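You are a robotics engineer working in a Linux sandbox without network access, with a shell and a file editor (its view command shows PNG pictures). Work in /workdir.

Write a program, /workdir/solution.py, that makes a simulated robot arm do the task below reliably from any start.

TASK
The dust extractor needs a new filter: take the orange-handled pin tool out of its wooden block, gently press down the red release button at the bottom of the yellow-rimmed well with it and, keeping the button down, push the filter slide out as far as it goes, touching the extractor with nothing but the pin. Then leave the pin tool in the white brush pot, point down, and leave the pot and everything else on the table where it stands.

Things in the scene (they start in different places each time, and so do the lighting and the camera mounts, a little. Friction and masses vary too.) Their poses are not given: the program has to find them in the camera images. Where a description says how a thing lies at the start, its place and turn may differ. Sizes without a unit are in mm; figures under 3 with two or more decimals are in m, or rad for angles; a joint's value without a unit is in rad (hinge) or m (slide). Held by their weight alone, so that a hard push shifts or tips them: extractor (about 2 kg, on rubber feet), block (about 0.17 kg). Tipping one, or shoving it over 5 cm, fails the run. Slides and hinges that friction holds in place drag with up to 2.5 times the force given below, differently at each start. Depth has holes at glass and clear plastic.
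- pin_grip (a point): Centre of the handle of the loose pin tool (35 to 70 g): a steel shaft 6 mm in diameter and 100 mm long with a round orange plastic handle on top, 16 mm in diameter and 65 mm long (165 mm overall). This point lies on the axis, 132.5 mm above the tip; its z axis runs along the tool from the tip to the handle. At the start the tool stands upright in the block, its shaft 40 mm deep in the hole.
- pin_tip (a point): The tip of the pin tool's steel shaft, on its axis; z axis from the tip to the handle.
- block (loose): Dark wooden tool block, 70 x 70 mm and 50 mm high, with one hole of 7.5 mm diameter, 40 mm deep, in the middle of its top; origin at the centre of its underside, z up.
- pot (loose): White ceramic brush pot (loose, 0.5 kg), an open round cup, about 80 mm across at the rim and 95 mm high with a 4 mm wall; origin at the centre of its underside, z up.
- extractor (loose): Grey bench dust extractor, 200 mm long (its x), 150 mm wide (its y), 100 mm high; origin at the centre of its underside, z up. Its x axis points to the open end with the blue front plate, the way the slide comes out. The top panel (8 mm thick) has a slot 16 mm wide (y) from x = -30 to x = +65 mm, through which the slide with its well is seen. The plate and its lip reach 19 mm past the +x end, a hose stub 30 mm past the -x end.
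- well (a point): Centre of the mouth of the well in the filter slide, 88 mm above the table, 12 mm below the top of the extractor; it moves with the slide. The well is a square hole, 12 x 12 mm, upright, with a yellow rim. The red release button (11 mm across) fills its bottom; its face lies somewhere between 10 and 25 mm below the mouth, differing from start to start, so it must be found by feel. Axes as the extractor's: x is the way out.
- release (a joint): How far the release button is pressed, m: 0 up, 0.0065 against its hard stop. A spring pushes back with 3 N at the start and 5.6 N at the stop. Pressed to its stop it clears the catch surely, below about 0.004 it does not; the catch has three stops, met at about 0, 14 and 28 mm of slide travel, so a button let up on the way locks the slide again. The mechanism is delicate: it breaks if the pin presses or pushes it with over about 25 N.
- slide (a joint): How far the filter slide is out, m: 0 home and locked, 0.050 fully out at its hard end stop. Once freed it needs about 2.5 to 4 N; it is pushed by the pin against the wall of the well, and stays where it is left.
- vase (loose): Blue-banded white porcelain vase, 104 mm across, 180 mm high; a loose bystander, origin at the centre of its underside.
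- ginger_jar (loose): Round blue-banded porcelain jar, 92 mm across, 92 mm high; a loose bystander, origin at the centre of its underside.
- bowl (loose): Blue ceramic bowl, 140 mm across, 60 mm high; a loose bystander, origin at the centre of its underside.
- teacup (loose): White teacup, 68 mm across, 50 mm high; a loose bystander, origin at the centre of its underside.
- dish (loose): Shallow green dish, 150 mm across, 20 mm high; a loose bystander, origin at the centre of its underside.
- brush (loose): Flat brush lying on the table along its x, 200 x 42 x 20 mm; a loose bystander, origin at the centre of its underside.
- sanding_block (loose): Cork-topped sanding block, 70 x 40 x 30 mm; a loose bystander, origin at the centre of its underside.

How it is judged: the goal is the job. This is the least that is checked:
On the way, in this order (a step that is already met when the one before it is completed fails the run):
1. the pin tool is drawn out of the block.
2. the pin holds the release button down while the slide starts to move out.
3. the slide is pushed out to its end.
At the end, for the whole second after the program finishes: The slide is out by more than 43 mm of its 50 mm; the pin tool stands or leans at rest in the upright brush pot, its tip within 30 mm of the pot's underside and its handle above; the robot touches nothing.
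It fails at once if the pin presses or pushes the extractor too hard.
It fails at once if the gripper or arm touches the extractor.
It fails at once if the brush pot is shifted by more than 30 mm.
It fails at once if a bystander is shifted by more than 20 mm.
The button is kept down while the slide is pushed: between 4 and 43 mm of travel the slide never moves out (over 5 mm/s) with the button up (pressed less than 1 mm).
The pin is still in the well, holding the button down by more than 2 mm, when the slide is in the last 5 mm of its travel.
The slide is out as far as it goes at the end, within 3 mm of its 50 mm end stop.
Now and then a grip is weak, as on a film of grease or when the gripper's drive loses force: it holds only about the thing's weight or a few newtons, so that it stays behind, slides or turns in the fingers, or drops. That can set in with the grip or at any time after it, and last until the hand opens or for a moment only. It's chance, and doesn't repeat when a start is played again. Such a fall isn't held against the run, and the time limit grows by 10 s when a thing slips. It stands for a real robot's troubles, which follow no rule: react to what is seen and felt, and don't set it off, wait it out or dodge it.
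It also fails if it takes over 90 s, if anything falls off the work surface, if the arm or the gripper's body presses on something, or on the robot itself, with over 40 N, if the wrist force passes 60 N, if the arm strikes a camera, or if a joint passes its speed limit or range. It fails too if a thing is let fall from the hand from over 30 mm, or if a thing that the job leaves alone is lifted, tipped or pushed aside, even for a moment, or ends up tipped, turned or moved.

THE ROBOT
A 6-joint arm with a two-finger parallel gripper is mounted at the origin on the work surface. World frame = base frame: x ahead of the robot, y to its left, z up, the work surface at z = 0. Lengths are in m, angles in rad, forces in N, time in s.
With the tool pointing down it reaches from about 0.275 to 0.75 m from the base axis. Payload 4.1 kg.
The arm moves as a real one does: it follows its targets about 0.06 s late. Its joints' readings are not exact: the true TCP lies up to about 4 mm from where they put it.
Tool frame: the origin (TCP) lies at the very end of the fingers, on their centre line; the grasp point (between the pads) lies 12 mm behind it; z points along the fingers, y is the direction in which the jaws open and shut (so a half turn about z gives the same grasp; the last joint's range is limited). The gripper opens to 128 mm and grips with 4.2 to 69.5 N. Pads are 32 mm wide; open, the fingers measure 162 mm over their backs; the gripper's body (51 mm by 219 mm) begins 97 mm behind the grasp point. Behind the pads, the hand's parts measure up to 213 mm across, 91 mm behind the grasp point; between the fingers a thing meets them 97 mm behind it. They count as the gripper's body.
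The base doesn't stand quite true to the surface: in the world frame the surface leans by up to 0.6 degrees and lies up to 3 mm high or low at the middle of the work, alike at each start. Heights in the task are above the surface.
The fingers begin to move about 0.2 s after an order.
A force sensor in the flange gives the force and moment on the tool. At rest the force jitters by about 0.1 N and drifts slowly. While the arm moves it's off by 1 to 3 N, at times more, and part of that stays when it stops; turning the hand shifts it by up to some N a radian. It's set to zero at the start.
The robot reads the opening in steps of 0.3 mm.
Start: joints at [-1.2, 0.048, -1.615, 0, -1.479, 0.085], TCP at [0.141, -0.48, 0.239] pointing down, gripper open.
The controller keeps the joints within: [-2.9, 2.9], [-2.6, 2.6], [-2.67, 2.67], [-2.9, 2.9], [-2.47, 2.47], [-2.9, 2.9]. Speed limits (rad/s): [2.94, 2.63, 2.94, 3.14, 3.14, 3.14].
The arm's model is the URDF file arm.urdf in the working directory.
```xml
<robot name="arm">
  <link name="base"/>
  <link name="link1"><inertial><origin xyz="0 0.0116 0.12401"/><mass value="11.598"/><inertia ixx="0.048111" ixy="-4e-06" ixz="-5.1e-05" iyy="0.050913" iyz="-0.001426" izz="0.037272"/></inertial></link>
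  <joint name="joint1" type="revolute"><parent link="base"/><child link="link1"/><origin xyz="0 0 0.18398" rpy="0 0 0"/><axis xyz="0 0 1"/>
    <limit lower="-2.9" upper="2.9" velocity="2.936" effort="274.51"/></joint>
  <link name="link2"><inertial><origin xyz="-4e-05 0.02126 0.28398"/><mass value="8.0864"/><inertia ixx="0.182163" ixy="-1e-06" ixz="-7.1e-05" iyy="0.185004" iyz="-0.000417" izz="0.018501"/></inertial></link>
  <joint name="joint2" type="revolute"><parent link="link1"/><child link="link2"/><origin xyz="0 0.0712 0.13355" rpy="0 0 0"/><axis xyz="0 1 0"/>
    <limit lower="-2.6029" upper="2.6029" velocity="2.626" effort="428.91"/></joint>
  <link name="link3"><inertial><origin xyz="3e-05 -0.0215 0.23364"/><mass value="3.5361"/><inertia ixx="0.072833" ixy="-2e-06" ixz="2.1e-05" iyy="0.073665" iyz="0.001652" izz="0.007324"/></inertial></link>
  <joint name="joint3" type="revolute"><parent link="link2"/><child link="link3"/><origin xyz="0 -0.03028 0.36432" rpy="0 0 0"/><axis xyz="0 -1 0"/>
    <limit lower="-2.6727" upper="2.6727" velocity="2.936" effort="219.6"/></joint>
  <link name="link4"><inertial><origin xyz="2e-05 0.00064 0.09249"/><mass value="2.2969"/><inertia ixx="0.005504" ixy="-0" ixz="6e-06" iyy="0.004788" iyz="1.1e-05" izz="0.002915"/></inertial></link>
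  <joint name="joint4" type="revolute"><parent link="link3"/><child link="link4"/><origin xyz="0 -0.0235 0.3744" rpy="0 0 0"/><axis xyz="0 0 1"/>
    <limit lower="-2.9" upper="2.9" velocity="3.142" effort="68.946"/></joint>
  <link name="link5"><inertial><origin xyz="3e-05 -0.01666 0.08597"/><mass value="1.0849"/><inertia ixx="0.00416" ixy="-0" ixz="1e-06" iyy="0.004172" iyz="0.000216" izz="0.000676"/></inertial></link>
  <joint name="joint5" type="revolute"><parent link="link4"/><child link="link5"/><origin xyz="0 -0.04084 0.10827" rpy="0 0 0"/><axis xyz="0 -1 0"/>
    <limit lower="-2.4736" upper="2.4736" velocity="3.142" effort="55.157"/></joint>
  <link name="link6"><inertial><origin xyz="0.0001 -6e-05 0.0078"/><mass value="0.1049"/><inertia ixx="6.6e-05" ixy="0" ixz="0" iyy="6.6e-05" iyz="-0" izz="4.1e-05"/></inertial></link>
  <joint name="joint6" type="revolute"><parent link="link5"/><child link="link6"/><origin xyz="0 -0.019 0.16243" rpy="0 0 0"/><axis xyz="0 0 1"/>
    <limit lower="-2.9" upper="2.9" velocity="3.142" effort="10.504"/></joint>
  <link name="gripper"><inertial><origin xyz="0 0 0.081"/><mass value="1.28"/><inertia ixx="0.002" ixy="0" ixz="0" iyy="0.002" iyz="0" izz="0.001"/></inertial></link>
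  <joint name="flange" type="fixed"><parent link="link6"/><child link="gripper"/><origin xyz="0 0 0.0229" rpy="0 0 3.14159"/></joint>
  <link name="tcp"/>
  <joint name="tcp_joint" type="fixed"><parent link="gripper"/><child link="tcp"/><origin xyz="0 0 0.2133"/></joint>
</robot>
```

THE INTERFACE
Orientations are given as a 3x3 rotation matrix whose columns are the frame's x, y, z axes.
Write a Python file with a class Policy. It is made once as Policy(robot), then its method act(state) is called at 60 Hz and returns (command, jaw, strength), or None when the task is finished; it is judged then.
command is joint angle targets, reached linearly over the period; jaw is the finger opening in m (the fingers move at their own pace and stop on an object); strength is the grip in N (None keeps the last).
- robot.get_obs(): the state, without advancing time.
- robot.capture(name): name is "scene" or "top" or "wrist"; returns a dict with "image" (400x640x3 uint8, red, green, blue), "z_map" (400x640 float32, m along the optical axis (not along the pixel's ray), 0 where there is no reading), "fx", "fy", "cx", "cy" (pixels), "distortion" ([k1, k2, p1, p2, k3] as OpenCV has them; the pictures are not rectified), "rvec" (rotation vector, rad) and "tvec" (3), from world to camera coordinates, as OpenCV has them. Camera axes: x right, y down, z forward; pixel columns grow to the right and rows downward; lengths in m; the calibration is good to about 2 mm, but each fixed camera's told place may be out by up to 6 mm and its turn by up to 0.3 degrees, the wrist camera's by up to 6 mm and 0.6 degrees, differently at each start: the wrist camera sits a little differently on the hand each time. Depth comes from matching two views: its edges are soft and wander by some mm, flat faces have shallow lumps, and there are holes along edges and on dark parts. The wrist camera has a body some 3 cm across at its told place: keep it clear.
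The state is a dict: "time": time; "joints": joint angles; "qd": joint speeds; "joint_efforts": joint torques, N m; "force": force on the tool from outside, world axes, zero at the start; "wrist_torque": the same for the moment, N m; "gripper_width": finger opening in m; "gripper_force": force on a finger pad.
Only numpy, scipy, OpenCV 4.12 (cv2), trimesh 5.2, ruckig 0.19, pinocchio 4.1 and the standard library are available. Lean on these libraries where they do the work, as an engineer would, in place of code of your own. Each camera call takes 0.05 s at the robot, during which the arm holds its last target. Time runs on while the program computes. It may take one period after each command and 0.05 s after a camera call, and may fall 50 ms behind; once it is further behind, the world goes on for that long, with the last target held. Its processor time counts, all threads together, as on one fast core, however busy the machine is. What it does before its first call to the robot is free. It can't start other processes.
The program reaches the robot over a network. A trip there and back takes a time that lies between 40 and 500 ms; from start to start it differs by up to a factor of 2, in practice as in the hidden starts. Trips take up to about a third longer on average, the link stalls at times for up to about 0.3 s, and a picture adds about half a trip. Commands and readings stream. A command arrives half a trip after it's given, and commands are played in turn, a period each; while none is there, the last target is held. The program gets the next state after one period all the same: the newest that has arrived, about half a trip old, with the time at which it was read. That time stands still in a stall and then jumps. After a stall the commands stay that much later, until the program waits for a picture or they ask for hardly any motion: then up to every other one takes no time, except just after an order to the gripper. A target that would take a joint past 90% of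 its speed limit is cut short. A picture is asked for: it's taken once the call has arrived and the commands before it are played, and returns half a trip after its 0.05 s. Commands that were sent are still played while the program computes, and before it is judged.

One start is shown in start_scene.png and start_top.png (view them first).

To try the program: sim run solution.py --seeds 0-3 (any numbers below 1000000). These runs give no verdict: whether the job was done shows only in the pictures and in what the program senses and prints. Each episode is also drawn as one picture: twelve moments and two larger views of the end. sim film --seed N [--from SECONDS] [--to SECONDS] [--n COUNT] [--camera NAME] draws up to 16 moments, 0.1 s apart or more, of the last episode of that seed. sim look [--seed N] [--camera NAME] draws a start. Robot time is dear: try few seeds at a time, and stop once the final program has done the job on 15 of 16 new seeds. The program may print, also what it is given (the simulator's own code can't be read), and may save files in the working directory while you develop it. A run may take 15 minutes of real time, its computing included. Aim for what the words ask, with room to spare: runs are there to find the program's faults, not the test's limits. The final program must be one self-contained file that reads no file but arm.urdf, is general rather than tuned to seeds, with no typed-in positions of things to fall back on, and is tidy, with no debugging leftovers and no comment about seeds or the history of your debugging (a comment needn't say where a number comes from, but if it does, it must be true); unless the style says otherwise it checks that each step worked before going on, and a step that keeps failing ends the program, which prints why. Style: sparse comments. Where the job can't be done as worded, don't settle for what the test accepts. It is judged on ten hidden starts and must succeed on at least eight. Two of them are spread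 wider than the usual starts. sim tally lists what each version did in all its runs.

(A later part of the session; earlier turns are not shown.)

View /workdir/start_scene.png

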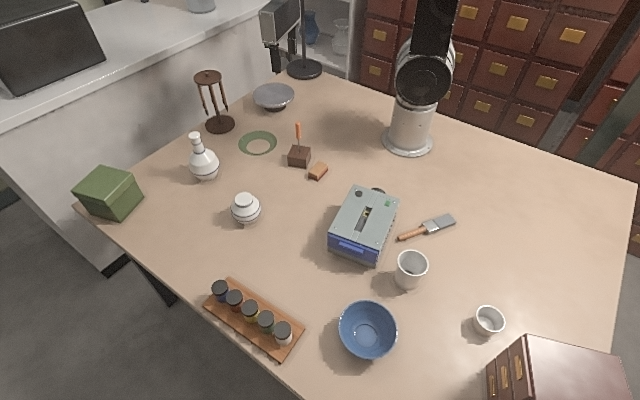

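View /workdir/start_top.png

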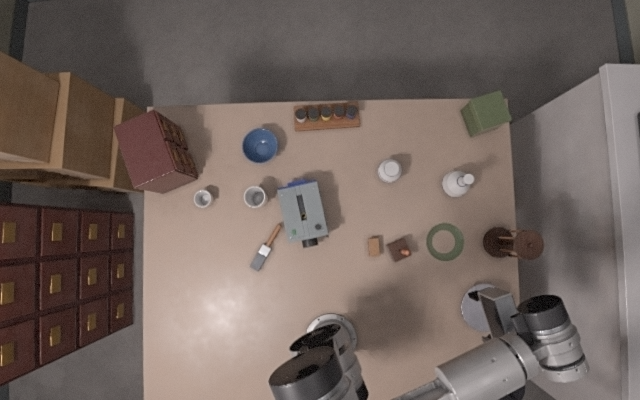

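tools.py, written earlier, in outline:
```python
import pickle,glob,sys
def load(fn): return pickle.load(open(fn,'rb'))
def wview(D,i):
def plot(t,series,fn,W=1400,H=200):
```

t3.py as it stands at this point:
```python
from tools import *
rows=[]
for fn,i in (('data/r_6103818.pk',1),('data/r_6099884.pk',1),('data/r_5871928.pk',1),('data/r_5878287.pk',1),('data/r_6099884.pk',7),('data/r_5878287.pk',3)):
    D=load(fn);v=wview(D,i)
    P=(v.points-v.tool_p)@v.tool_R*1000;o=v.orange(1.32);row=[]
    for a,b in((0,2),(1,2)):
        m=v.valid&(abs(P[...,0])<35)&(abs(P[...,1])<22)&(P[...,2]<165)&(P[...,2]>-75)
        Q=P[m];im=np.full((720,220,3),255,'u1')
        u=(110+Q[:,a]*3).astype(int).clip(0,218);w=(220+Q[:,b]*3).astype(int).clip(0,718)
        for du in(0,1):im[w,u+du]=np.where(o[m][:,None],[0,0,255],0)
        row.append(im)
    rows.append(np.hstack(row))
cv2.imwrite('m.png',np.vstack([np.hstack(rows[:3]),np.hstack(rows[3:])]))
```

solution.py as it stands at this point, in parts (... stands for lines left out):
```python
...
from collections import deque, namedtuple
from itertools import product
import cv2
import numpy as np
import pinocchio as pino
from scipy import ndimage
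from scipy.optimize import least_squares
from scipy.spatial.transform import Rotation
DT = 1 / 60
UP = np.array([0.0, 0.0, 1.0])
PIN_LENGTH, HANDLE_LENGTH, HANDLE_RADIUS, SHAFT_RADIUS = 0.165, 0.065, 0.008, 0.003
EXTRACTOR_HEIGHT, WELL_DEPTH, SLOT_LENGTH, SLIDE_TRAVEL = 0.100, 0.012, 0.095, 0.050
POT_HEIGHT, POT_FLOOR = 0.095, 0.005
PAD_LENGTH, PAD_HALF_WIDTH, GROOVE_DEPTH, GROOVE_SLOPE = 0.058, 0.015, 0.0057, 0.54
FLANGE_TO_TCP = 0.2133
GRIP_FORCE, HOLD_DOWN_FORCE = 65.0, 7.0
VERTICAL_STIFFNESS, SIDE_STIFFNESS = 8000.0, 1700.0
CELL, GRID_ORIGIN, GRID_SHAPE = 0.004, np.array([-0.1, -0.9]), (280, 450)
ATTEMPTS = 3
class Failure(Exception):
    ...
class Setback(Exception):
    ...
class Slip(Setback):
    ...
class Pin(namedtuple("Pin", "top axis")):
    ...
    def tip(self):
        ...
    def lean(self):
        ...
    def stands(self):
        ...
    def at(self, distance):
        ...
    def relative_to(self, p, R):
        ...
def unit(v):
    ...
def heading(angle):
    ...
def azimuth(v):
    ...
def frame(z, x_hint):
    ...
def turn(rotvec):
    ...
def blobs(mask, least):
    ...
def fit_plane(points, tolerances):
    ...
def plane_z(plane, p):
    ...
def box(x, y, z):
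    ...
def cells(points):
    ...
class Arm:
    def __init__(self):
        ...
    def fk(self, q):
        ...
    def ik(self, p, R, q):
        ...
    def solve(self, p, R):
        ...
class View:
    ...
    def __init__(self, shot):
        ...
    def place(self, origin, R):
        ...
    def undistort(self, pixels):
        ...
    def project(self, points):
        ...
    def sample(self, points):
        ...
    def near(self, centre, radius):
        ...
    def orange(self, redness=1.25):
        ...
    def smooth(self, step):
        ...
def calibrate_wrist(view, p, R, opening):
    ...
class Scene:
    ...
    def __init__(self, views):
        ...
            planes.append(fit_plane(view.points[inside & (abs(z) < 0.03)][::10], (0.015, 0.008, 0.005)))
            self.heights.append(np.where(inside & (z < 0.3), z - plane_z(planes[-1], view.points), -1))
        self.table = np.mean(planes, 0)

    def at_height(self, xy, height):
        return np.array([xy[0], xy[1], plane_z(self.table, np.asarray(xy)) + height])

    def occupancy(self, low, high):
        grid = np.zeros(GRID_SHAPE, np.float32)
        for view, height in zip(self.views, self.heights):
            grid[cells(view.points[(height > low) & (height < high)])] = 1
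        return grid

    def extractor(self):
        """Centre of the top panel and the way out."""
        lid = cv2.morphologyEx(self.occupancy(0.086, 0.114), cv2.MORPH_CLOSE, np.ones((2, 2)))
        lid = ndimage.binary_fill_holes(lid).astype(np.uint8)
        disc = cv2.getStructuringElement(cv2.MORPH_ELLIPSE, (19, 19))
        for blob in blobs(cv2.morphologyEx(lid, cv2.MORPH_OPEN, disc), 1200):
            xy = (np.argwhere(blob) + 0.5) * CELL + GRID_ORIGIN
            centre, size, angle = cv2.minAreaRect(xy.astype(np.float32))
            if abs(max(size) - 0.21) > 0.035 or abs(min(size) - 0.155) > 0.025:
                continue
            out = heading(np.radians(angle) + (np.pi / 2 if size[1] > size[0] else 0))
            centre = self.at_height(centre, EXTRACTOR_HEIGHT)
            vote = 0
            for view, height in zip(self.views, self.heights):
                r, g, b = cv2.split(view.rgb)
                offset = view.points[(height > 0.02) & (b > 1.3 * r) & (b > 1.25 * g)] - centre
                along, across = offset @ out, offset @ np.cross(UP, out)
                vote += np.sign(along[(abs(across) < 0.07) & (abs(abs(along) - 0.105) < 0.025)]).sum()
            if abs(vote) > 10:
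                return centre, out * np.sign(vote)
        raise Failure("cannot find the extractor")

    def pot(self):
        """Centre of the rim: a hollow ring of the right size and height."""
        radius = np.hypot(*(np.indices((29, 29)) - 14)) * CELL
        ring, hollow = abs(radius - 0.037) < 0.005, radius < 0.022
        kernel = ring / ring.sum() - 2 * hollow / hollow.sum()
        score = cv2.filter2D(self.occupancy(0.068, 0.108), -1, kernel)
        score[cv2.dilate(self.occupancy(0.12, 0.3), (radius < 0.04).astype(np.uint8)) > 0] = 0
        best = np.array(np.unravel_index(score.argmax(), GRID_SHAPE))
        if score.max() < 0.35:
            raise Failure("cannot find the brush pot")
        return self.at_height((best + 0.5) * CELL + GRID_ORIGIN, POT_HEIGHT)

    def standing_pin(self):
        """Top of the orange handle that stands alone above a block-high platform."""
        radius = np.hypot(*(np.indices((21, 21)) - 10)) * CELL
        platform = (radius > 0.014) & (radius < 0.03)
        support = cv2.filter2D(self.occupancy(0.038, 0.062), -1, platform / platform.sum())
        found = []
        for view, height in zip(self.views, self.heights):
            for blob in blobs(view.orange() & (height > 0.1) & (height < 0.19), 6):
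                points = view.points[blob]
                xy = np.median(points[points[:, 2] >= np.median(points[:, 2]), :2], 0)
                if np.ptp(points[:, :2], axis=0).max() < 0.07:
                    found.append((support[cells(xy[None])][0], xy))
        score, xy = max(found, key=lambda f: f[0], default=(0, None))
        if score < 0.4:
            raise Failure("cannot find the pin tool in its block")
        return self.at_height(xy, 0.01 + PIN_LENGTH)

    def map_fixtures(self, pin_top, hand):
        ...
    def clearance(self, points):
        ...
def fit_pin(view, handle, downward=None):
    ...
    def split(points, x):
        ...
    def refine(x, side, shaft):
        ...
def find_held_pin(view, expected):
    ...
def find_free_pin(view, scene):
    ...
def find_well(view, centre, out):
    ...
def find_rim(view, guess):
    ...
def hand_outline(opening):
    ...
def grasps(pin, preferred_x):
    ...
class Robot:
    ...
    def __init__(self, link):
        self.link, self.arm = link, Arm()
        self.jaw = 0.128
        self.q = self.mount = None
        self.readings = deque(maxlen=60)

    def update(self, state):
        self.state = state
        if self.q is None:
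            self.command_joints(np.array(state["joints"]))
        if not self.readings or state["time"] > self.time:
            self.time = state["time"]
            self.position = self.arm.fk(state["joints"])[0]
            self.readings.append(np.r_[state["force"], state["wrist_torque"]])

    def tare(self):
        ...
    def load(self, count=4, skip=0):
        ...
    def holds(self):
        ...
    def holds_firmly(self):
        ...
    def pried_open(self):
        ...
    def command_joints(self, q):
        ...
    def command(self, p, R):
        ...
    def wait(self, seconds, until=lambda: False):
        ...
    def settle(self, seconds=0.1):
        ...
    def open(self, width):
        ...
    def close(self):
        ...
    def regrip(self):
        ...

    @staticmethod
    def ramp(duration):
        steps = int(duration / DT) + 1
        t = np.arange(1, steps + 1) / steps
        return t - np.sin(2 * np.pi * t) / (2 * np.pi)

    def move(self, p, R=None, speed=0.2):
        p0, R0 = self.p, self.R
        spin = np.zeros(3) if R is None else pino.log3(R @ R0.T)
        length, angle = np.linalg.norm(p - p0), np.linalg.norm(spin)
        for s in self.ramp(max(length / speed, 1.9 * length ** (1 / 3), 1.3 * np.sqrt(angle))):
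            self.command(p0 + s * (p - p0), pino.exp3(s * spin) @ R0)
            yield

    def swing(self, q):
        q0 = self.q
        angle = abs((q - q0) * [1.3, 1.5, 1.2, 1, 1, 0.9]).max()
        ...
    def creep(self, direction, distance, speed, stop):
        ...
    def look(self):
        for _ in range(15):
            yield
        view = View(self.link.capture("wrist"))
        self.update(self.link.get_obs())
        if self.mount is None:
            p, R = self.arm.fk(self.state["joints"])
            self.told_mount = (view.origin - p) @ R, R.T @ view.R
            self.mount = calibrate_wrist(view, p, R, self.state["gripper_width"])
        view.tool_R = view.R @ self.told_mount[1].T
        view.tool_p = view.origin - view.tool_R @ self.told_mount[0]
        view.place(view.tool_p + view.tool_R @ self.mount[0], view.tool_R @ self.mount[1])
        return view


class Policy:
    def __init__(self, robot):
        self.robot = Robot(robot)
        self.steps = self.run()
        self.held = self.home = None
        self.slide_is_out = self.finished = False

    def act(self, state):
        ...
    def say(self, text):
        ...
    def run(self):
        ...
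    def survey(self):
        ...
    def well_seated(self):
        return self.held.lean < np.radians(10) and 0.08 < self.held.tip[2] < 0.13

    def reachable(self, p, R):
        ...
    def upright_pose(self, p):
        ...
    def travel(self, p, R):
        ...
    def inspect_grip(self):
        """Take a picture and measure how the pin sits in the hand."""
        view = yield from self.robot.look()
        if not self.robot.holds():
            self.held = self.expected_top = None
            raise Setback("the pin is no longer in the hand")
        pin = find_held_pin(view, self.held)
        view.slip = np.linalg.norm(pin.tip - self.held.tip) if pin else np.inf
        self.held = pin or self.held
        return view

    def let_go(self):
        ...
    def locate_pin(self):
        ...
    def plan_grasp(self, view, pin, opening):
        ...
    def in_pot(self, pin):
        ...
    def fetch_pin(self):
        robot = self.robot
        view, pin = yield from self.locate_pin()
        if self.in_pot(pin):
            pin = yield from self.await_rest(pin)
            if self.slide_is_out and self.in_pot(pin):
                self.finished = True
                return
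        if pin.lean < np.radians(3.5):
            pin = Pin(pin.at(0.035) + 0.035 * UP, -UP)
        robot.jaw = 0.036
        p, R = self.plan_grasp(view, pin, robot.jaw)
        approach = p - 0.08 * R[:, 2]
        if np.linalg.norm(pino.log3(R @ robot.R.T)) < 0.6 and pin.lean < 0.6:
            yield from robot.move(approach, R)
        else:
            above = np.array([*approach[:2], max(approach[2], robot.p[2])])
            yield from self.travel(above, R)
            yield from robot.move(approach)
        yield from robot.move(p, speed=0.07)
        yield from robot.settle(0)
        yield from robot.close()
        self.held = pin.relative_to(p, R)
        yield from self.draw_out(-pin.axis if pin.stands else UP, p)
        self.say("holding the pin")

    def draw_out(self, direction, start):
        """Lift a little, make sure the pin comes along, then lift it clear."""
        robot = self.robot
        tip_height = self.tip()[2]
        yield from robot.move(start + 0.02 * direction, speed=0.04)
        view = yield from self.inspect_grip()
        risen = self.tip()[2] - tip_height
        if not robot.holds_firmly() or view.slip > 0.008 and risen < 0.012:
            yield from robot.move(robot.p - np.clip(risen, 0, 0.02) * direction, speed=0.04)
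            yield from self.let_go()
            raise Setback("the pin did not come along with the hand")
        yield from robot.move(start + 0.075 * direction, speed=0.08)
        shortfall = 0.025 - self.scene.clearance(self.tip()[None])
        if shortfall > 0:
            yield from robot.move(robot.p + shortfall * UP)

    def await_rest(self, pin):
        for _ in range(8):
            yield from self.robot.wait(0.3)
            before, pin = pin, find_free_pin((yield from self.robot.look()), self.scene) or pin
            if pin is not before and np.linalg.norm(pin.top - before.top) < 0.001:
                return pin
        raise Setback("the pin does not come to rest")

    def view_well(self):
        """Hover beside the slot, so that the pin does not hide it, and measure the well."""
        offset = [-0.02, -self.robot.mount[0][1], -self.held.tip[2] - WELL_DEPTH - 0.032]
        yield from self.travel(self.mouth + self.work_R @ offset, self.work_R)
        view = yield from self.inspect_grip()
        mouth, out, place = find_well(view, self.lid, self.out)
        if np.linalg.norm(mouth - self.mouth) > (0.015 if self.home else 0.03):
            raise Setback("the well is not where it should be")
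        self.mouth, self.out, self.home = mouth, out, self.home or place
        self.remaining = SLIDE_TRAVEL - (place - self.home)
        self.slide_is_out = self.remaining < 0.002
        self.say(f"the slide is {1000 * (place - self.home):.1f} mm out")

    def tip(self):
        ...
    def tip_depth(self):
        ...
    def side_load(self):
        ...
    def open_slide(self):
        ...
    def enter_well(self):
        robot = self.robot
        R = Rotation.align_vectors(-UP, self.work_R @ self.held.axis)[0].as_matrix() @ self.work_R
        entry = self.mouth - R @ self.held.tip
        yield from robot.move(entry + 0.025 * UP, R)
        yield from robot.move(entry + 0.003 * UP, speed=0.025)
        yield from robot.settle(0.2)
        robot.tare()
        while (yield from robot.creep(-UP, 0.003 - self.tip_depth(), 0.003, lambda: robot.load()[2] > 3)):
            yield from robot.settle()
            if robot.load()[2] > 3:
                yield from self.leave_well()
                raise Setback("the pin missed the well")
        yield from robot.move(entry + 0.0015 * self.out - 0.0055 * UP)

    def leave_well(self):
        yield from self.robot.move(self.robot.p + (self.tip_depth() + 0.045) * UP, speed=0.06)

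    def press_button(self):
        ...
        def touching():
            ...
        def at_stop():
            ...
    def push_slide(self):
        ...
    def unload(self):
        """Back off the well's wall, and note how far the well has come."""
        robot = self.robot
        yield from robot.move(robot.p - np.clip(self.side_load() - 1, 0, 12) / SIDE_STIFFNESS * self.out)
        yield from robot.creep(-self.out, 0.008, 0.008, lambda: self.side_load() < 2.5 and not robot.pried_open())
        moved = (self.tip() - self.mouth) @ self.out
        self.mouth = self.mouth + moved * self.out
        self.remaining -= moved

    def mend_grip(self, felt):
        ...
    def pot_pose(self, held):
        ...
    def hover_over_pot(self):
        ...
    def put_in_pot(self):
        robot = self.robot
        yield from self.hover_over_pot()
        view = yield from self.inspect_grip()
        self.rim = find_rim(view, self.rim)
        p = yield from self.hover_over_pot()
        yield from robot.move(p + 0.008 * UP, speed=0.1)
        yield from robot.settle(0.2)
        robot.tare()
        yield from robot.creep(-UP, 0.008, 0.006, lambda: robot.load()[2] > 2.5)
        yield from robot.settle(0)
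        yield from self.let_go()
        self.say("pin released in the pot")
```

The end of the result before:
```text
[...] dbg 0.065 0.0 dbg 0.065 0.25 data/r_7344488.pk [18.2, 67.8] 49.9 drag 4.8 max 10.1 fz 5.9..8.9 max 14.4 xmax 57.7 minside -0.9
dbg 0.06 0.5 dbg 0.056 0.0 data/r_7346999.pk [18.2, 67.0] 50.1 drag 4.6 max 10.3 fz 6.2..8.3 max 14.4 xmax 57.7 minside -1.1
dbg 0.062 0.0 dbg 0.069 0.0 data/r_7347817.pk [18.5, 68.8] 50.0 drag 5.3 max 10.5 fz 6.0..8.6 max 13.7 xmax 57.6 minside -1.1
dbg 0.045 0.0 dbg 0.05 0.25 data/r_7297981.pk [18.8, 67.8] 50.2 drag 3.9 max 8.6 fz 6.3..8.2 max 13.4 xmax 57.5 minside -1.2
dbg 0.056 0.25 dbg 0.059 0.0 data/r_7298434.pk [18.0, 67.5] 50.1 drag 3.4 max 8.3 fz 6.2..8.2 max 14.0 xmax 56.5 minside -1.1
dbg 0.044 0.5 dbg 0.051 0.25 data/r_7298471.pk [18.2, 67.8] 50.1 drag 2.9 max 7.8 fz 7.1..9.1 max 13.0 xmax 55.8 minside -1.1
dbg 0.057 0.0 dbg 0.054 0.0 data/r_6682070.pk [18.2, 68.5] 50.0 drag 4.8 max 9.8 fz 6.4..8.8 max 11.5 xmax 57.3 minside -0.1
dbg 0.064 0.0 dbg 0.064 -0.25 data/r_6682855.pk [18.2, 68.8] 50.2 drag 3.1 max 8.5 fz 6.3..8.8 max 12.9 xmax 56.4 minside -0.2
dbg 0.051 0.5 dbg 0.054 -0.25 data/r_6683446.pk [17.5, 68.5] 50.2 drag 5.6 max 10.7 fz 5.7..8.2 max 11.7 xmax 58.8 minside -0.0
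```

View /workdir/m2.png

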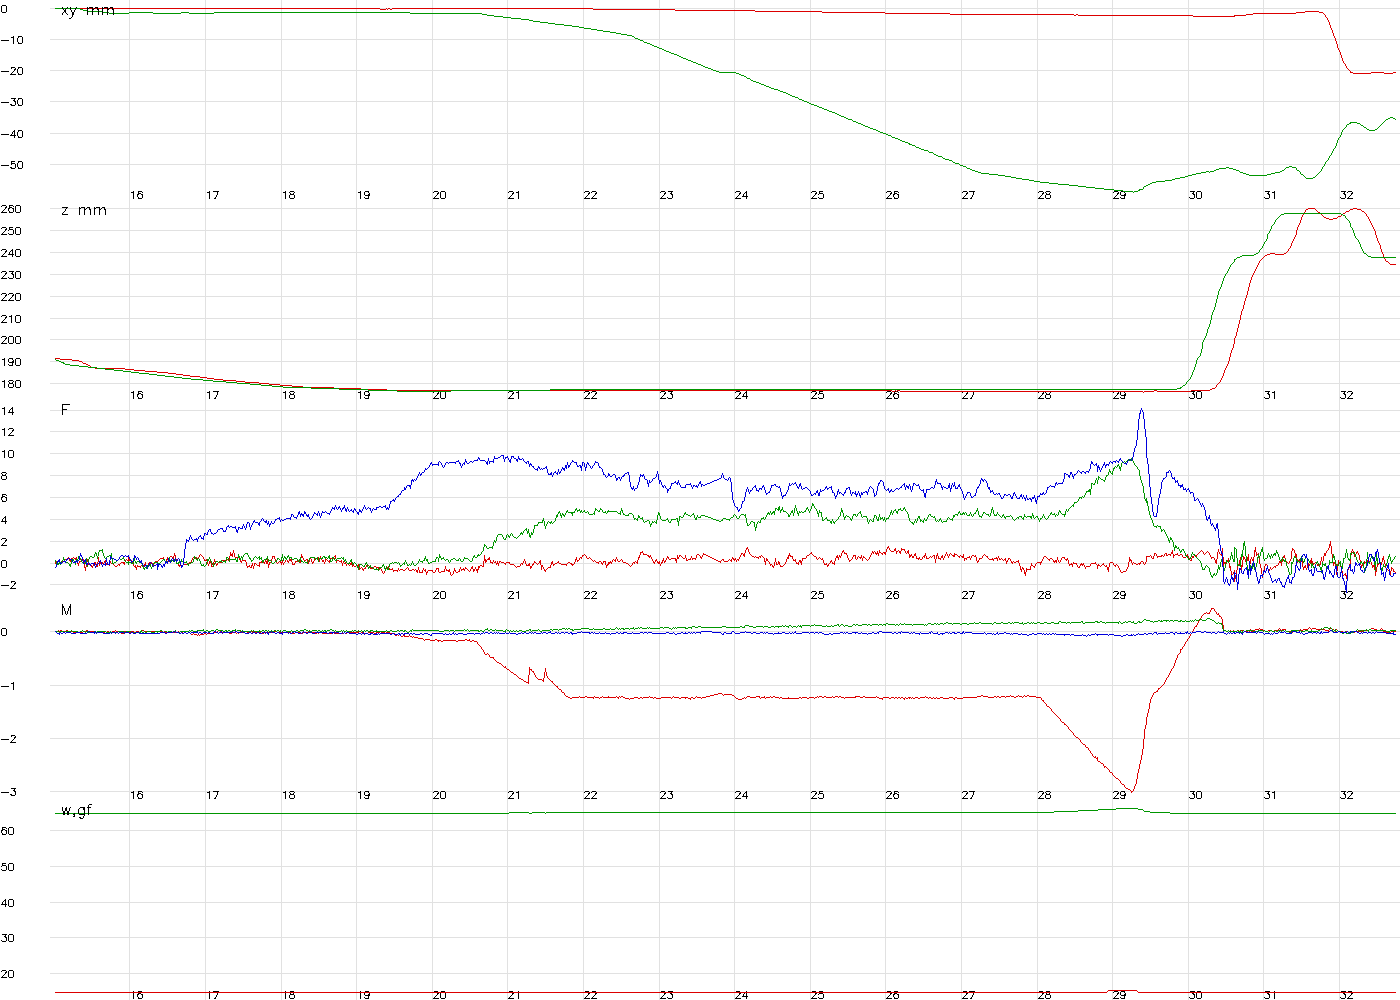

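```bash
cd /workdir; python - <<'E'
import re
def rep(s,a,b):
    assert s.count(a)==1,(s.count(a),a); return s.replace(a,b)
s=open('p1.py').read()
s=re.sub(r"    print\('dbg.*\n","",s)
open('p1.py','w').write(s)
s=open('p2.py').read()
s=rep(s,'''        self.mouth, self.out, self.home = mouth, out, self.home or place
        self.remaining = SLIDE_TRAVEL - (place - self.home)
        self.slide_is_out = self.remaining < 0.002
        self.say(f"the slide is {1000 * (place - self.home):.1f} mm out")
''','''        self.mouth, self.out, self.home = mouth, out, self.home or (mouth, place)
        # The well's own shift is the finer measure; its place in the slot still holds if the extractor moved.
        travel = min((mouth - self.home[0]) @ out, place - self.home[1] + 0.0015)
        self.remaining = SLIDE_TRAVEL - travel
        self.slide_is_out = self.remaining < 0.0015
        self.say(f"the slide is {1000 * travel:.1f} mm out")
''')
s=rep(s,'''        yield from robot.move(robot.p - np.clip(self.side_load() - 1, 0, 12) / SIDE_STIFFNESS * self.out)
        yield from robot.creep(-self.out, 0.008, 0.008, lambda: self.side_load() < 2.5 and not robot.pried_open())
''','''
        def free():
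            return self.side_load() < 2.5 and not robot.pried_open()

        back = np.clip(self.side_load(), 0, 12) / SIDE_STIFFNESS
        yield from robot.move(robot.p - back * self.out + 0.0005 * UP, speed=0.005)
        yield from robot.wait(0.4, free)
        if not free():
            yield from robot.creep(-self.out, 0.008, 0.006, free)
''')
s=rep(s,"WELL_DEPTH - 0.032]","WELL_DEPTH - 0.038]")
s=rep(s,"(self.tip_depth() + 0.045)","(self.tip_depth() + WELL_DEPTH + 0.038)")
open('p2.py','w').write(s)
E
cat p1.py p2.py > solution.py
cat > t7.py <<'E'
from tools import *
src=open('solution.py').read().replace("        if score.max() < 0.35:","        s2=score.copy();cv2.circle(s2,(int(best[1]),int(best[0])),12,0,-1);print('pot %.2f/%.2f'%(score.max(),s2.max()),end=' ')\n        if score.max() < 0.35:").replace("        if score < 0.4:","        print('pin',[round(float(f[0]),2) for f in found],end=' ')\n        if score < 0.4:").replace("            if abs(vote) > 10:","            print('ext',np.round(size,3),vote,end=' ')\n            if abs(vote) > 10:")
exec(src)
for fn in sys.argv[1:]:
  D=load(fn);S=Scene([View(s[1]) for s in D['shots'] if s[0]!='wrist']);S.extractor();S.pot();S.standing_pin();H=[]
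  for i,sh in enumerate([s for s in D['shots'] if s[0]=='wrist']):
    if sh[2]['gripper_width']<.02:
        h=find_held_pin(wview(D,i),Pin(0,UP));H.append(h and (h.tip*1e3).round(1).tolist())
  g=[l[0]['gripper_force'] for l in D['log'] if l[0]['gripper_width']<.0152]
  print('\n  ',fn,H,round(min(g[10:-10]),1))
E
python t7.py data/r_73*.pk data/r_729*.pk data/r_668*.pk
```

```text
ext [0.152 0.232] -479.0 pot 0.69/0.37 pin [0.98, 0.02, 0.11, 0.02, 0.98, 0.04, 0.11] 
   data/r_7301475.pk [[-0.3, 0.3, 107.3], [-0.6, 0.3, 107.4], [0.0, 0.4, 107.3], [-0.3, 0.5, 107.4]] 64.9
ext [0.156 0.226] -475.0 pot 0.76/0.39 pin [0.9, 0.04, 0.02, 0.11, 0.89, 0.04, 0.06, 0.04, 0.02] 
   data/r_7344429.pk [[0.5, -1.4, 107.4], [0.6, -1.9, 107.3], [0.9, -1.8, 107.3], [0.7, -1.5, 107.3]] 65.0
ext [0.228 0.152] 523.0 pot 0.81/0.36 pin [0.05, 0.92, 0.09, 0.03, 0.89, 0.05, 0.08, 0.06, 0.06] 
   data/r_7344488.pk [[-0.3, 0.3, 107.1], [-0.8, 0.3, 107.1], [-0.3, 0.4, 107.1], [-0.3, 1.2, 107.1]] 64.9
ext [0.234 0.153] 712.0 pot 0.56/0.38 pin [0.96, 0.98, 0.06, 0.02, 0.03, 0.08, 0.0] 
   data/r_7346999.pk [[-0.7, 0.3, 107.1], [-0.7, -0.4, 107.1], [-0.7, -0.3, 107.1], [-0.6, 0.0, 107.2]] 64.9
ext [0.159 0.226] -527.0 pot 0.78/0.34 pin [0.84, 0.03, 0.03, 0.07, 0.05, 0.84, 0.09, 0.06, 0.03] 
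   data/r_7347817.pk [[1.1, -0.7, 107.0], [1.0, -0.5, 107.1], [1.1, -0.8, 107.1], [0.7, -0.6, 107.1]] 64.9
ext [0.159 0.222] -250.0 pot 0.60/0.38 pin [0.99, 0.04, 0.0, 0.1, 0.03, 0.99, 0.07, 0.02, 0.04, 0.14] 
   data/r_7297981.pk [[-0.2, -0.4, 106.9], [-0.4, -0.2, 106.9], [-0.4, -0.6, 106.9], [-0.6, -0.3, 106.8]] 64.9
ext [0.228 0.16 ] 587.0 pot 0.59/0.38 pin [0.99, 0.02, 0.04, 0.04, 0.02, 0.99, 0.07, 0.09, 0.06] 
   data/r_7298434.pk [[-0.3, 1.1, 107.2], [-0.3, 1.7, 107.1], [-0.3, 1.4, 107.1], [-0.3, 1.1, 107.1]] 64.9
ext [0.157 0.229] -446.0 pot 0.79/0.32 pin [0.88, 0.02, 0.05, 0.89, 0.06, 0.04] 
   data/r_7298471.pk [[0.3, -0.9, 107.3], [-0.2, -0.4, 109.9], [0.2, -0.0, 109.9], [-0.1, -0.6, 109.9]] 36.5
ext [0.158 0.23 ] -601.0 pot 0.66/0.39 pin [1.0, 0.06, 0.02, 1.0, 0.09, 0.02, 0.05, 0.11] 
   data/r_6682070.pk [[0.8, -1.0, 107.0], [0.4, -1.1, 107.0], [0.3, -1.2, 107.0], [0.0, -1.1, 107.0]] 65.0
ext [0.158 0.221] -471.0 pot 0.73/0.31 pin [0.01, 0.95, 0.05, 0.08, 0.96, 0.07, 0.05, 0.06] 
   data/r_6682855.pk [[0.3, -1.2, 107.2], [0.5, -0.9, 107.1], [0.2, -1.2, 107.1], [0.3, -1.5, 107.1]] 64.9
ext [0.159 0.228] -313.0 pot 0.72/0.40 pin [0.99, 0.01, 0.03, -0.0, 0.97, 0.06, 0.04, -0.0] 
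   data/r_6683446.pk [[-0.5, -1.6, 107.0], [0.3, -0.9, 111.3], [0.2, -1.2, 111.3], [0.3, -0.9, 111.3]] 36.5
```

```bash
cd /workdir; python - <<'E'
def rep(s,a,b):
    assert s.count(a)==1,(s.count(a),a); return s.replace(a,b)
s=open('p1.py').read()
s=rep(s,"(19, 19))","(25, 25))")
s=rep(s,"abs(max(size) - 0.21) > 0.035 or abs(min(size) - 0.155) > 0.025","abs(max(size) - 0.215) > 0.04 or abs(min(size) - 0.155) > 0.03")
s=rep(s,'''        ring, hollow = abs(radius - 0.037) < 0.005, radius < 0.022
        kernel = ring / ring.sum() - 2 * hollow / hollow.sum()
        score = cv2.filter2D(self.occupancy(0.068, 0.108), -1, kernel)
''','''        ring, hollow, outside = abs(radius - 0.037) < 0.005, radius < 0.02, abs(radius - 0.054) < 0.003
        kernel = ring / ring.sum() - 2 * hollow / hollow.sum() - 0.7 * outside / outside.sum()
        score = cv2.filter2D(cv2.morphologyEx(self.occupancy(0.066, 0.108), cv2.MORPH_CLOSE, np.ones((3, 3))), -1, kernel)
''')
open('p1.py','w').write(s)
E
cat p1.py p2.py > solution.py; python t7.py data/r_*.pk | grep ext | cut -c1-60
python -c "
from tools import *
for fn in ('data/r_7298471.pk','data/r_6683446.pk','data/r_5878287.pk'):
    L=load(fn)['log'];t0=[l[0]['time'] for l in L if l[0]['gripper_force']>60][0]
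    print(t0,[(round(l[0]['time']-t0,2),round(l[0]['gripper_force'],1),l[0]['gripper_width']) for l in L if l[0]['time']>t0 and l[2]==0 and l[0]['gripper_force']<64])"
```

```text
ext [0.228 0.163] 749.0 pot 0.95/0.29 pin [0.94, 0.01, 0.03,
ext [0.156 0.233] -406.0 pot 0.93/0.32 pin [0.9, 0.01, 0.04,
ext [0.155 0.226] -229.0 pot 0.89/0.23 pin [0.95, 0.04, 0.04
ext [0.226 0.154] 627.0 pot 0.89/0.24 pin [0.92, 0.05, 0.03,
ext [0.158 0.228] -588.0 pot 0.81/0.29 pin [1.0, 0.06, 0.02,
ext [0.158 0.221] -471.0 pot 0.84/0.24 pin [0.01, 0.95, 0.05
ext [0.156 0.228] -313.0 pot 0.88/0.24 pin [0.99, 0.01, 0.03
ext [0.234 0.152] 272.0 pot 0.74/0.19 pin [0.97, 0.02, 0.01,
ext [0.23  0.152] 635.0 pot 0.97/0.24 pin [1.0, 0.01, -0.0, 
ext [0.234 0.152] 272.0 pot 0.74/0.19 pin [0.97, 0.02, 0.01,
ext [0.158 0.224] -256.0 pot 0.93/0.24 pin [0.9, 0.06, 0.01,
ext [0.159 0.222] -249.0 pot 0.44/0.24 pin [0.99, 0.04, 0.0,
ext [0.226 0.161] 590.0 pot 0.86/0.25 pin [0.99, 0.02, 0.04,
ext [0.157 0.227] -446.0 pot 0.89/0.26 pin [0.88, 0.02, 0.05
ext [0.228 0.152] 479.0 pot 0.70/0.24 pin [0.98, 0.02, 0.11,
ext [0.155 0.226] -476.0 pot 0.91/0.25 pin [0.9, 0.04, 0.02,
ext [0.228 0.152] 519.0 pot 0.96/0.21 pin [0.05, 0.92, 0.09,
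ext [0.234 0.153] 705.0 pot 0.87/0.24 pin [0.96, 0.98, 0.06,
ext [0.158 0.224] -528.0 pot 0.96/0.26 pin [0.84, 0.03, 0.03
6.1333 [(2.07, 36.5, 0.015), (2.1, 11.4, 0.0156), (2.12, 6.4, 0.015899999999999997), (2.13, 4.1, 0.015899999999999997), (2.14, 3.6, 0.015899999999999997), (2.16, 3.1, 0.015899999999999997), (2.17, 2.9, 0.015899999999999997), (2.19, 2.8, 0.015899999999999997), (2.21, 2.7, 0.015899999999999997)]
6.6833 [(1.37, 36.5, 0.015), (1.38, 20.5, 0.0153), (1.4, 11.4, 0.0156), (1.42, 7.5, 0.0156), (1.43, 6.1, 0.015899999999999997), (1.44, 5.7, 0.015899999999999997), (1.46, 5.3, 0.015899999999999997)]
6.8 [(1.73, 36.5, 0.015), (1.74, 20.5, 0.0153), (1.76, 11.4, 0.0156), (1.77, 8.6, 0.0156), (1.78, 5.9, 0.0156), (1.79, 5.3, 0.0156), (1.81, 4.6, 0.015899999999999997), (1.83, 4.2, 0.015899999999999997), (1.85, 4.1, 0.015899999999999997), (1.88, 4.1, 0.015899999999999997)]
```

```bash
cd /workdir; cat > t8.py <<'E'
from tools import *
rows=[]
for fn in ('data/r_7297981.pk','data/r_7301475.pk','data/r_7208125.pk'):
  D=load(fn);S=Scene([View(s[1]) for s in D['shots'] if s[0]!='wrist']);p=S.pot();i,j=[int(c[0]) for c in cells(p[None])];row=[]
  for v,h in zip(S.views,S.heights):
    u,w=v.project(p)[0].astype(int);row.append(cv2.resize(v.rgb[w-30:w+30,u-30:u+30,::-1].astype('u1'),(300,300)))
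    g=np.zeros(GRID_SHAPE,'u1');g[cells(v.points[(h>.066)&(h<.108)])]=255;row.append(cv2.cvtColor(cv2.resize(g[i-25:i+25,j-25:j+25],(300,300),interpolation=0),8))
  rows.append(np.hstack(row))
cv2.imwrite('m.png',np.vstack(rows))
E
python t8.py
```

View /workdir/m.png

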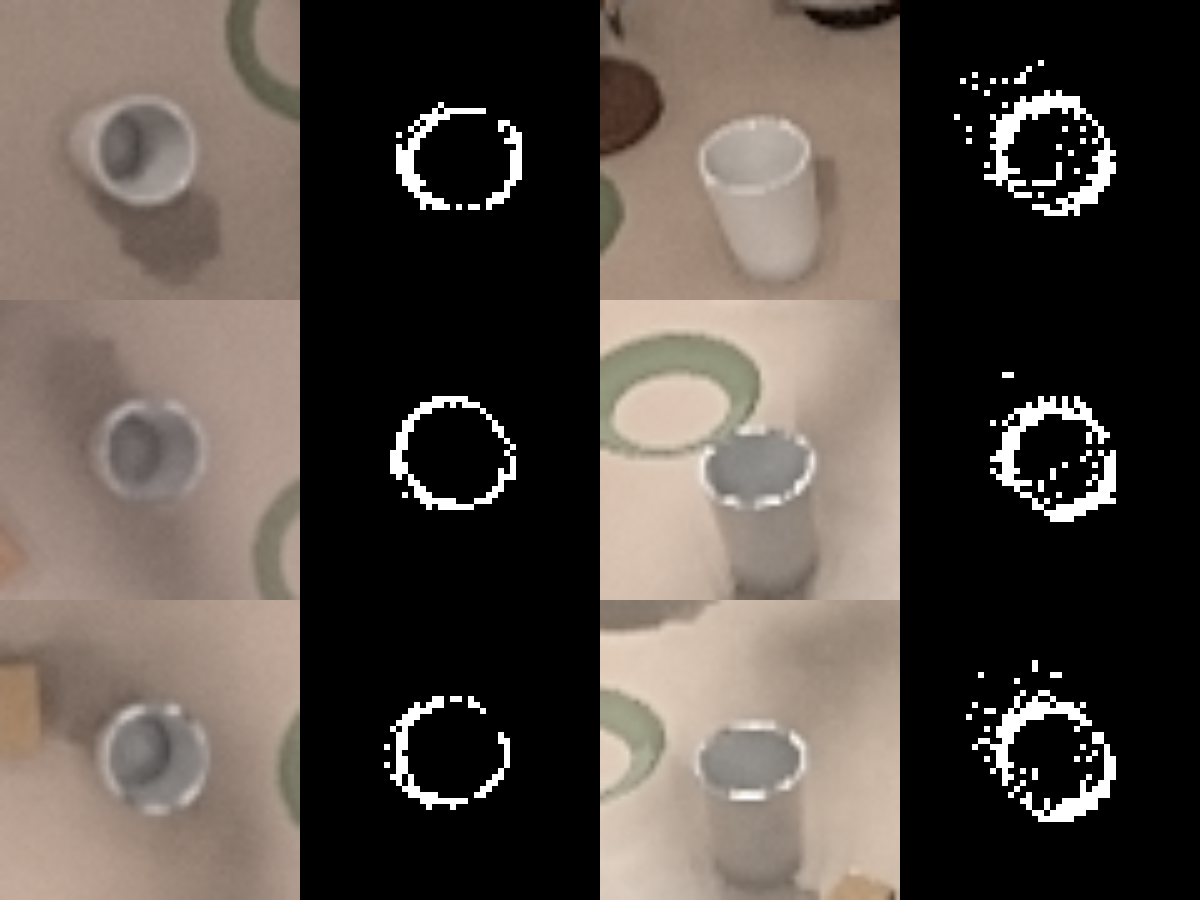

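```bash
cd /workdir; python - <<'E'
def rep(s,a,b):
    assert s.count(a)==1,(s.count(a),a); return s.replace(a,b)
s=open('p1.py').read()
s=rep(s,'''    def occupancy(self, low, high):
        grid = np.zeros(GRID_SHAPE, np.float32)
        for view, height in zip(self.views, self.heights):''','''    def occupancy(self, low, high, top_only=False):
        grid = np.zeros(GRID_SHAPE, np.float32)
        for view, height in zip(self.views[:1] if top_only else self.views, self.heights):''')
a=s.index("        kernel = ring / ring.sum()");b=s.index("        score[cv2.dilate")
s=s[:a]+'''        walls = cv2.morphologyEx(self.occupancy(0.066, 0.108), cv2.MORPH_CLOSE, np.ones((3, 3)))
        clutter = cv2.filter2D(self.occupancy(0.066, 0.108, top_only=True), -1,
                               2 * hollow / hollow.sum() + outside / outside.sum())
        score = cv2.filter2D(walls, -1, ring / ring.sum()) - clutter
'''+s[b:]
s=rep(s,"score.max() < 0.35","score.max() < 0.5")
open('p1.py','w').write(s)
s=open('p2.py').read()
s=rep(s,"def move(self, p, R=None, speed=0.2):","def move(self, p, R=None, speed=0.2, stop=lambda: False):")
s=rep(s,'''            self.command(p0 + s * (p - p0), pino.exp3(s * spin) @ R0)
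            yield
''','''            self.command(p0 + s * (p - p0), pino.exp3(s * spin) @ R0)
            yield
            if stop():
                return True
        return False
''')
a=s.index('    def draw_out');b=s.index('    def await_rest')
s=s[:a]+'''    def draw_out(self, direction):
        """Lift a little, make sure the pin comes along, then lift it clear."""
        robot = self.robot
        start, resting = robot.p, self.tip()
        yield from robot.move(start + 0.02 * direction, speed=0.04)
        yield from self.check_lift(direction, resting)
        for _ in range(ATTEMPTS):
            if not (yield from robot.move(start + 0.075 * direction, speed=0.08, stop=lambda: not robot.holds_firmly())):
                break
            yield from self.check_lift(direction, resting)
        shortfall = 0.025 - self.scene.clearance(self.tip()[None])
        if shortfall > 0:
            yield from robot.move(robot.p + shortfall * UP)

    def check_lift(self, direction, resting):
        """If the grip is weak or the pin stays behind, set it down again for a new grip."""
        robot = self.robot
        yield from self.inspect_grip()
        risen = (self.tip() - resting) @ direction
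        if robot.holds_firmly() and (risen > 0.012 or self.slip < 0.008):
            return
        yield from robot.move(robot.p - max(risen - 0.001, 0) * direction, speed=0.04, stop=lambda: risen > 0.012 and robot.holds_firmly())
        yield from self.inspect_grip()
        if (self.tip() - resting) @ direction < 0.02:
            yield from self.let_go()
            raise Setback("the pin did not come along with the hand")
        if not robot.holds_firmly():
            yield from robot.regrip()

'''+s[b:]
s=rep(s,'''        yield from robot.move(robot.p - max(risen - 0.001, 0) * direction, speed=0.04, stop=lambda: risen > 0.012 and robot.holds_firmly())
''','''        yield from robot.move(robot.p - max(risen - 0.001, 0) * direction, speed=0.04,
                              stop=lambda: risen > 0.012 and robot.holds_firmly())
''')
s=rep(s,"else UP, p)","else UP)")
s=rep(s,"view.slip = ","self.slip = ")
s=rep(s,'''        view = yield from self.inspect_grip()
        if not felt and robot.holds_firmly() and view.slip''','''        yield from self.inspect_grip()
        if not felt and robot.holds_firmly() and self.slip''')
s=rep(s,'''        self.held = self.home = None
''','''        self.held = self.home = None
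        self.slip = 0.0
''')
open('p2.py','w').write(s)
s=open('inject.py').read()
s=rep(s,"        on=s.t0","        if TRIG=='grip' and s.t0 is None and st['gripper_force']>60: s.t0=st['time']+DELAY\n        on=s.t0")
open('inject.py','w').write(s)
E
sed -i 's/< 0.35:/< 0.5:/g' t7.py
cat p1.py p2.py > solution.py; python t7.py data/r_*.pk | grep -o 'pot [0-9./]*' | xargs; . ./inj.sh; inj drive grip 2.1 11; inj drop 'is 0.0' 0.0 12
```

```text
pot 0.98/0.43 pot 0.96/0.54 pot 0.95/0.40 pot 0.93/0.61 pot 0.85/0.41 pot 0.88/0.52 pot 0.93/0.25 pot 0.87/0.33 pot 0.98/0.52 pot 0.87/0.33 pot 0.98/0.29 pot 0.90/0.33 pot 0.94/0.29 pot 0.90/0.56 pot 0.87/0.24 pot 0.99/0.44 pot 0.97/0.51 pot 0.92/0.51 pot 0.97/0.36
seed 11: ran (55.58 s, 0.38 s of it while the program computed)
  peaks (forces smoothed over 0.04 s; joint_speed as a share of its limit): {'wrist_N': 11.41, 'joint_speed': 0.53}
  printed:
      8.9 s  holding the pin
     10.9 s  the slide is 0.0 mm out
     18.8 s  the button did not reach its stop
     20.1 s  the pin slipped: gripping it anew
     25.5 s  button at its stop, 25 mm down the well
     25.6 s  lost the pressure on the button
     26.6 s  the pin slipped: gripping it anew
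     31.7 s  button at its stop, 25 mm down the well
     43.5 s  the slide is 50.0 mm out
     51.1 s  pin released in the pot
     54.1 s  done: the slide is out and the pin rests in the pot
    data/r_7613324.pk
seed 11 drawn, picture: /workdir/pics/film_25_11.png
1 run
seed 12: stopped at 11.78 s: the force at the wrist passed 60 N (11.78 s, 0.14 s of it while the program computed)
  peaks (forces smoothed over 0.04 s; joint_speed as a share of its limit): {'wrist_N': 61.74, 'joint_speed': 0.61}
  printed:
      8.4 s  holding the pin
     10.4 s  the slide is 0.0 mm out
seed 12 drawn, picture: /workdir/pics/film_26_12.png
1 run
```

```bash
cd /workdir; python -c "
from tools import *
trace(load('data/r_7613324.pk'),12.5,34)"
```

View /workdir/m2.png

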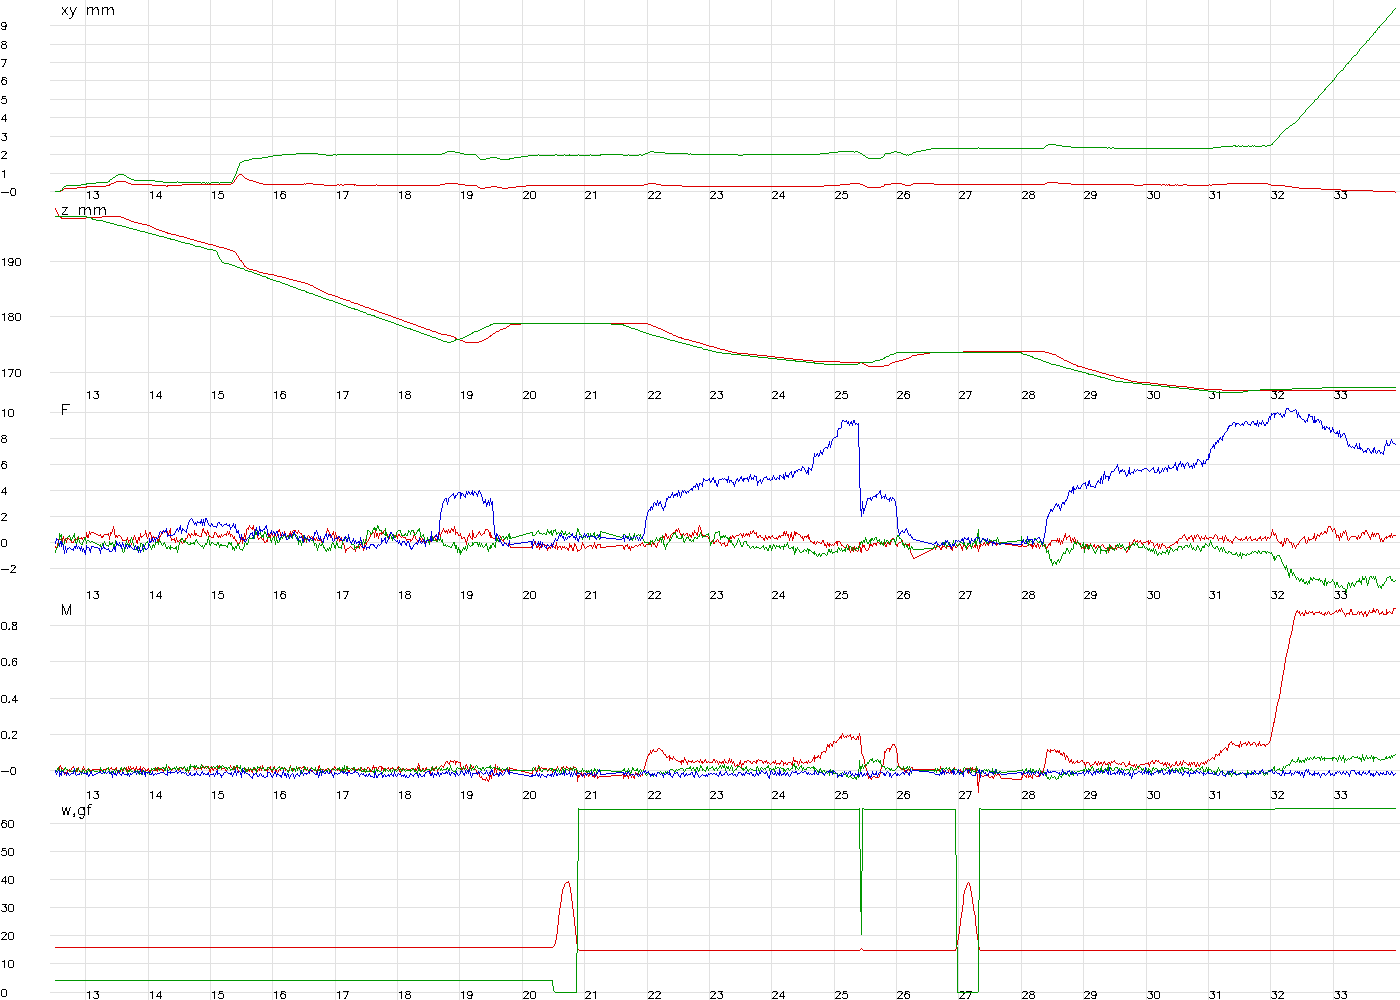

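```bash
cd /workdir; python - <<'E'
def rep(s,a,b):
    assert s.count(a)==1,(s.count(a),a); return s.replace(a,b)
s=open('p2.py').read()
s=rep(s,'''        self.readings = deque(maxlen=60)
''','''        self.readings = deque(maxlen=60)
        self.was_firm = self.faltered = False
''')
s=rep(s,'''        self.state = state
''','''        self.state = state
        self.faltered |= self.was_firm and not self.holds_firmly()
        self.was_firm = self.holds_firmly()
''')
s=rep(s,'''        view = View(self.link.capture("wrist"))
''','''        self.faltered = False
        view = View(self.link.capture("wrist"))
''')
s=rep(s,'''        yield from robot.move(entry + 0.025 * UP, R)
        yield from robot.move(entry + 0.003 * UP, speed=0.025)
        yield from robot.settle(0.2)
        robot.tare()
''','''        for height, speed in ((0.03, 0.1), (0.003, 0.025)):
            if (yield from robot.move(entry + height * UP, R, speed, stop=lambda: robot.faltered)):
                break
        yield from robot.settle(0.2)
        if robot.faltered:
            yield from self.inspect_grip()
            raise Setback("the grip faltered on the way to the well")
        robot.tare()
''')
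s=rep(s,'''        p = yield from self.hover_over_pot()
        yield from robot.move(p + 0.008 * UP, speed=0.1)
''','''        p = yield from self.hover_over_pot()
        goal = p + robot.R @ self.held.tip + 0.008 * UP
        while (yield from robot.move(robot.p + goal - self.tip(), speed=0.08, stop=lambda: robot.faltered)):
            yield from self.inspect_grip()
''')
s=rep(s,'''        yield from self.hover_over_pot()
        view = yield from self.inspect_grip()
''','''        yield from self.hover_over_pot()
        view = yield from self.inspect_grip()
''')
s=rep(s,"return self.held.lean < np.radians(10) and 0.08 < self.held.tip[2] < 0.13","return self.held.lean < np.radians(10) and 0.075 < self.held.tip[2] < 0.135")
open('p2.py','w').write(s)
E
cat p1.py p2.py > solution.py; . ./inj.sh; inj drop 'is 0.0' 0.0 12;  inj drive grip 1.5 11
```

```text
seed 12: ran (39.33 s, 0.27 s of it while the program computed)
  peaks (forces smoothed over 0.04 s; joint_speed as a share of its limit): {'wrist_N': 53.29, 'joint_speed': 0.61}
  printed:
      8.6 s  holding the pin
     10.5 s  the slide is 0.0 mm out
     12.5 s  the grip faltered on the way to the well
     14.4 s  the slide is -0.0 mm out
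     21.4 s  the pin missed the well
     22.8 s  the slide is -0.2 mm out
     29.7 s  the pin missed the well
     31.1 s  the slide is -0.1 mm out
     37.8 s  the pin missed the well
     37.8 s  giving up: open_slide keeps failing: the pin missed the well
    data/r_7726163.pk
seed 12 drawn, picture: /workdir/pics/film_27_12.png
1 run
seed 11: ran (56.97 s, 0.42 s of it while the program computed)
  peaks (forces smoothed over 0.04 s; joint_speed as a share of its limit): {'wrist_N': 12.79, 'joint_speed': 0.53}
  printed:
     13.0 s  the pin did not come along with the hand
     19.3 s  holding the pin
     21.3 s  the slide is 0.0 mm out
     33.0 s  button at its stop, 25 mm down the well
     44.7 s  the slide is 50.0 mm out
     52.6 s  pin released in the pot
     55.4 s  done: the slide is out and the pin rests in the pot
    data/r_7793641.pk
seed 11 drawn, picture: /workdir/pics/film_28_11.png
1 run
```

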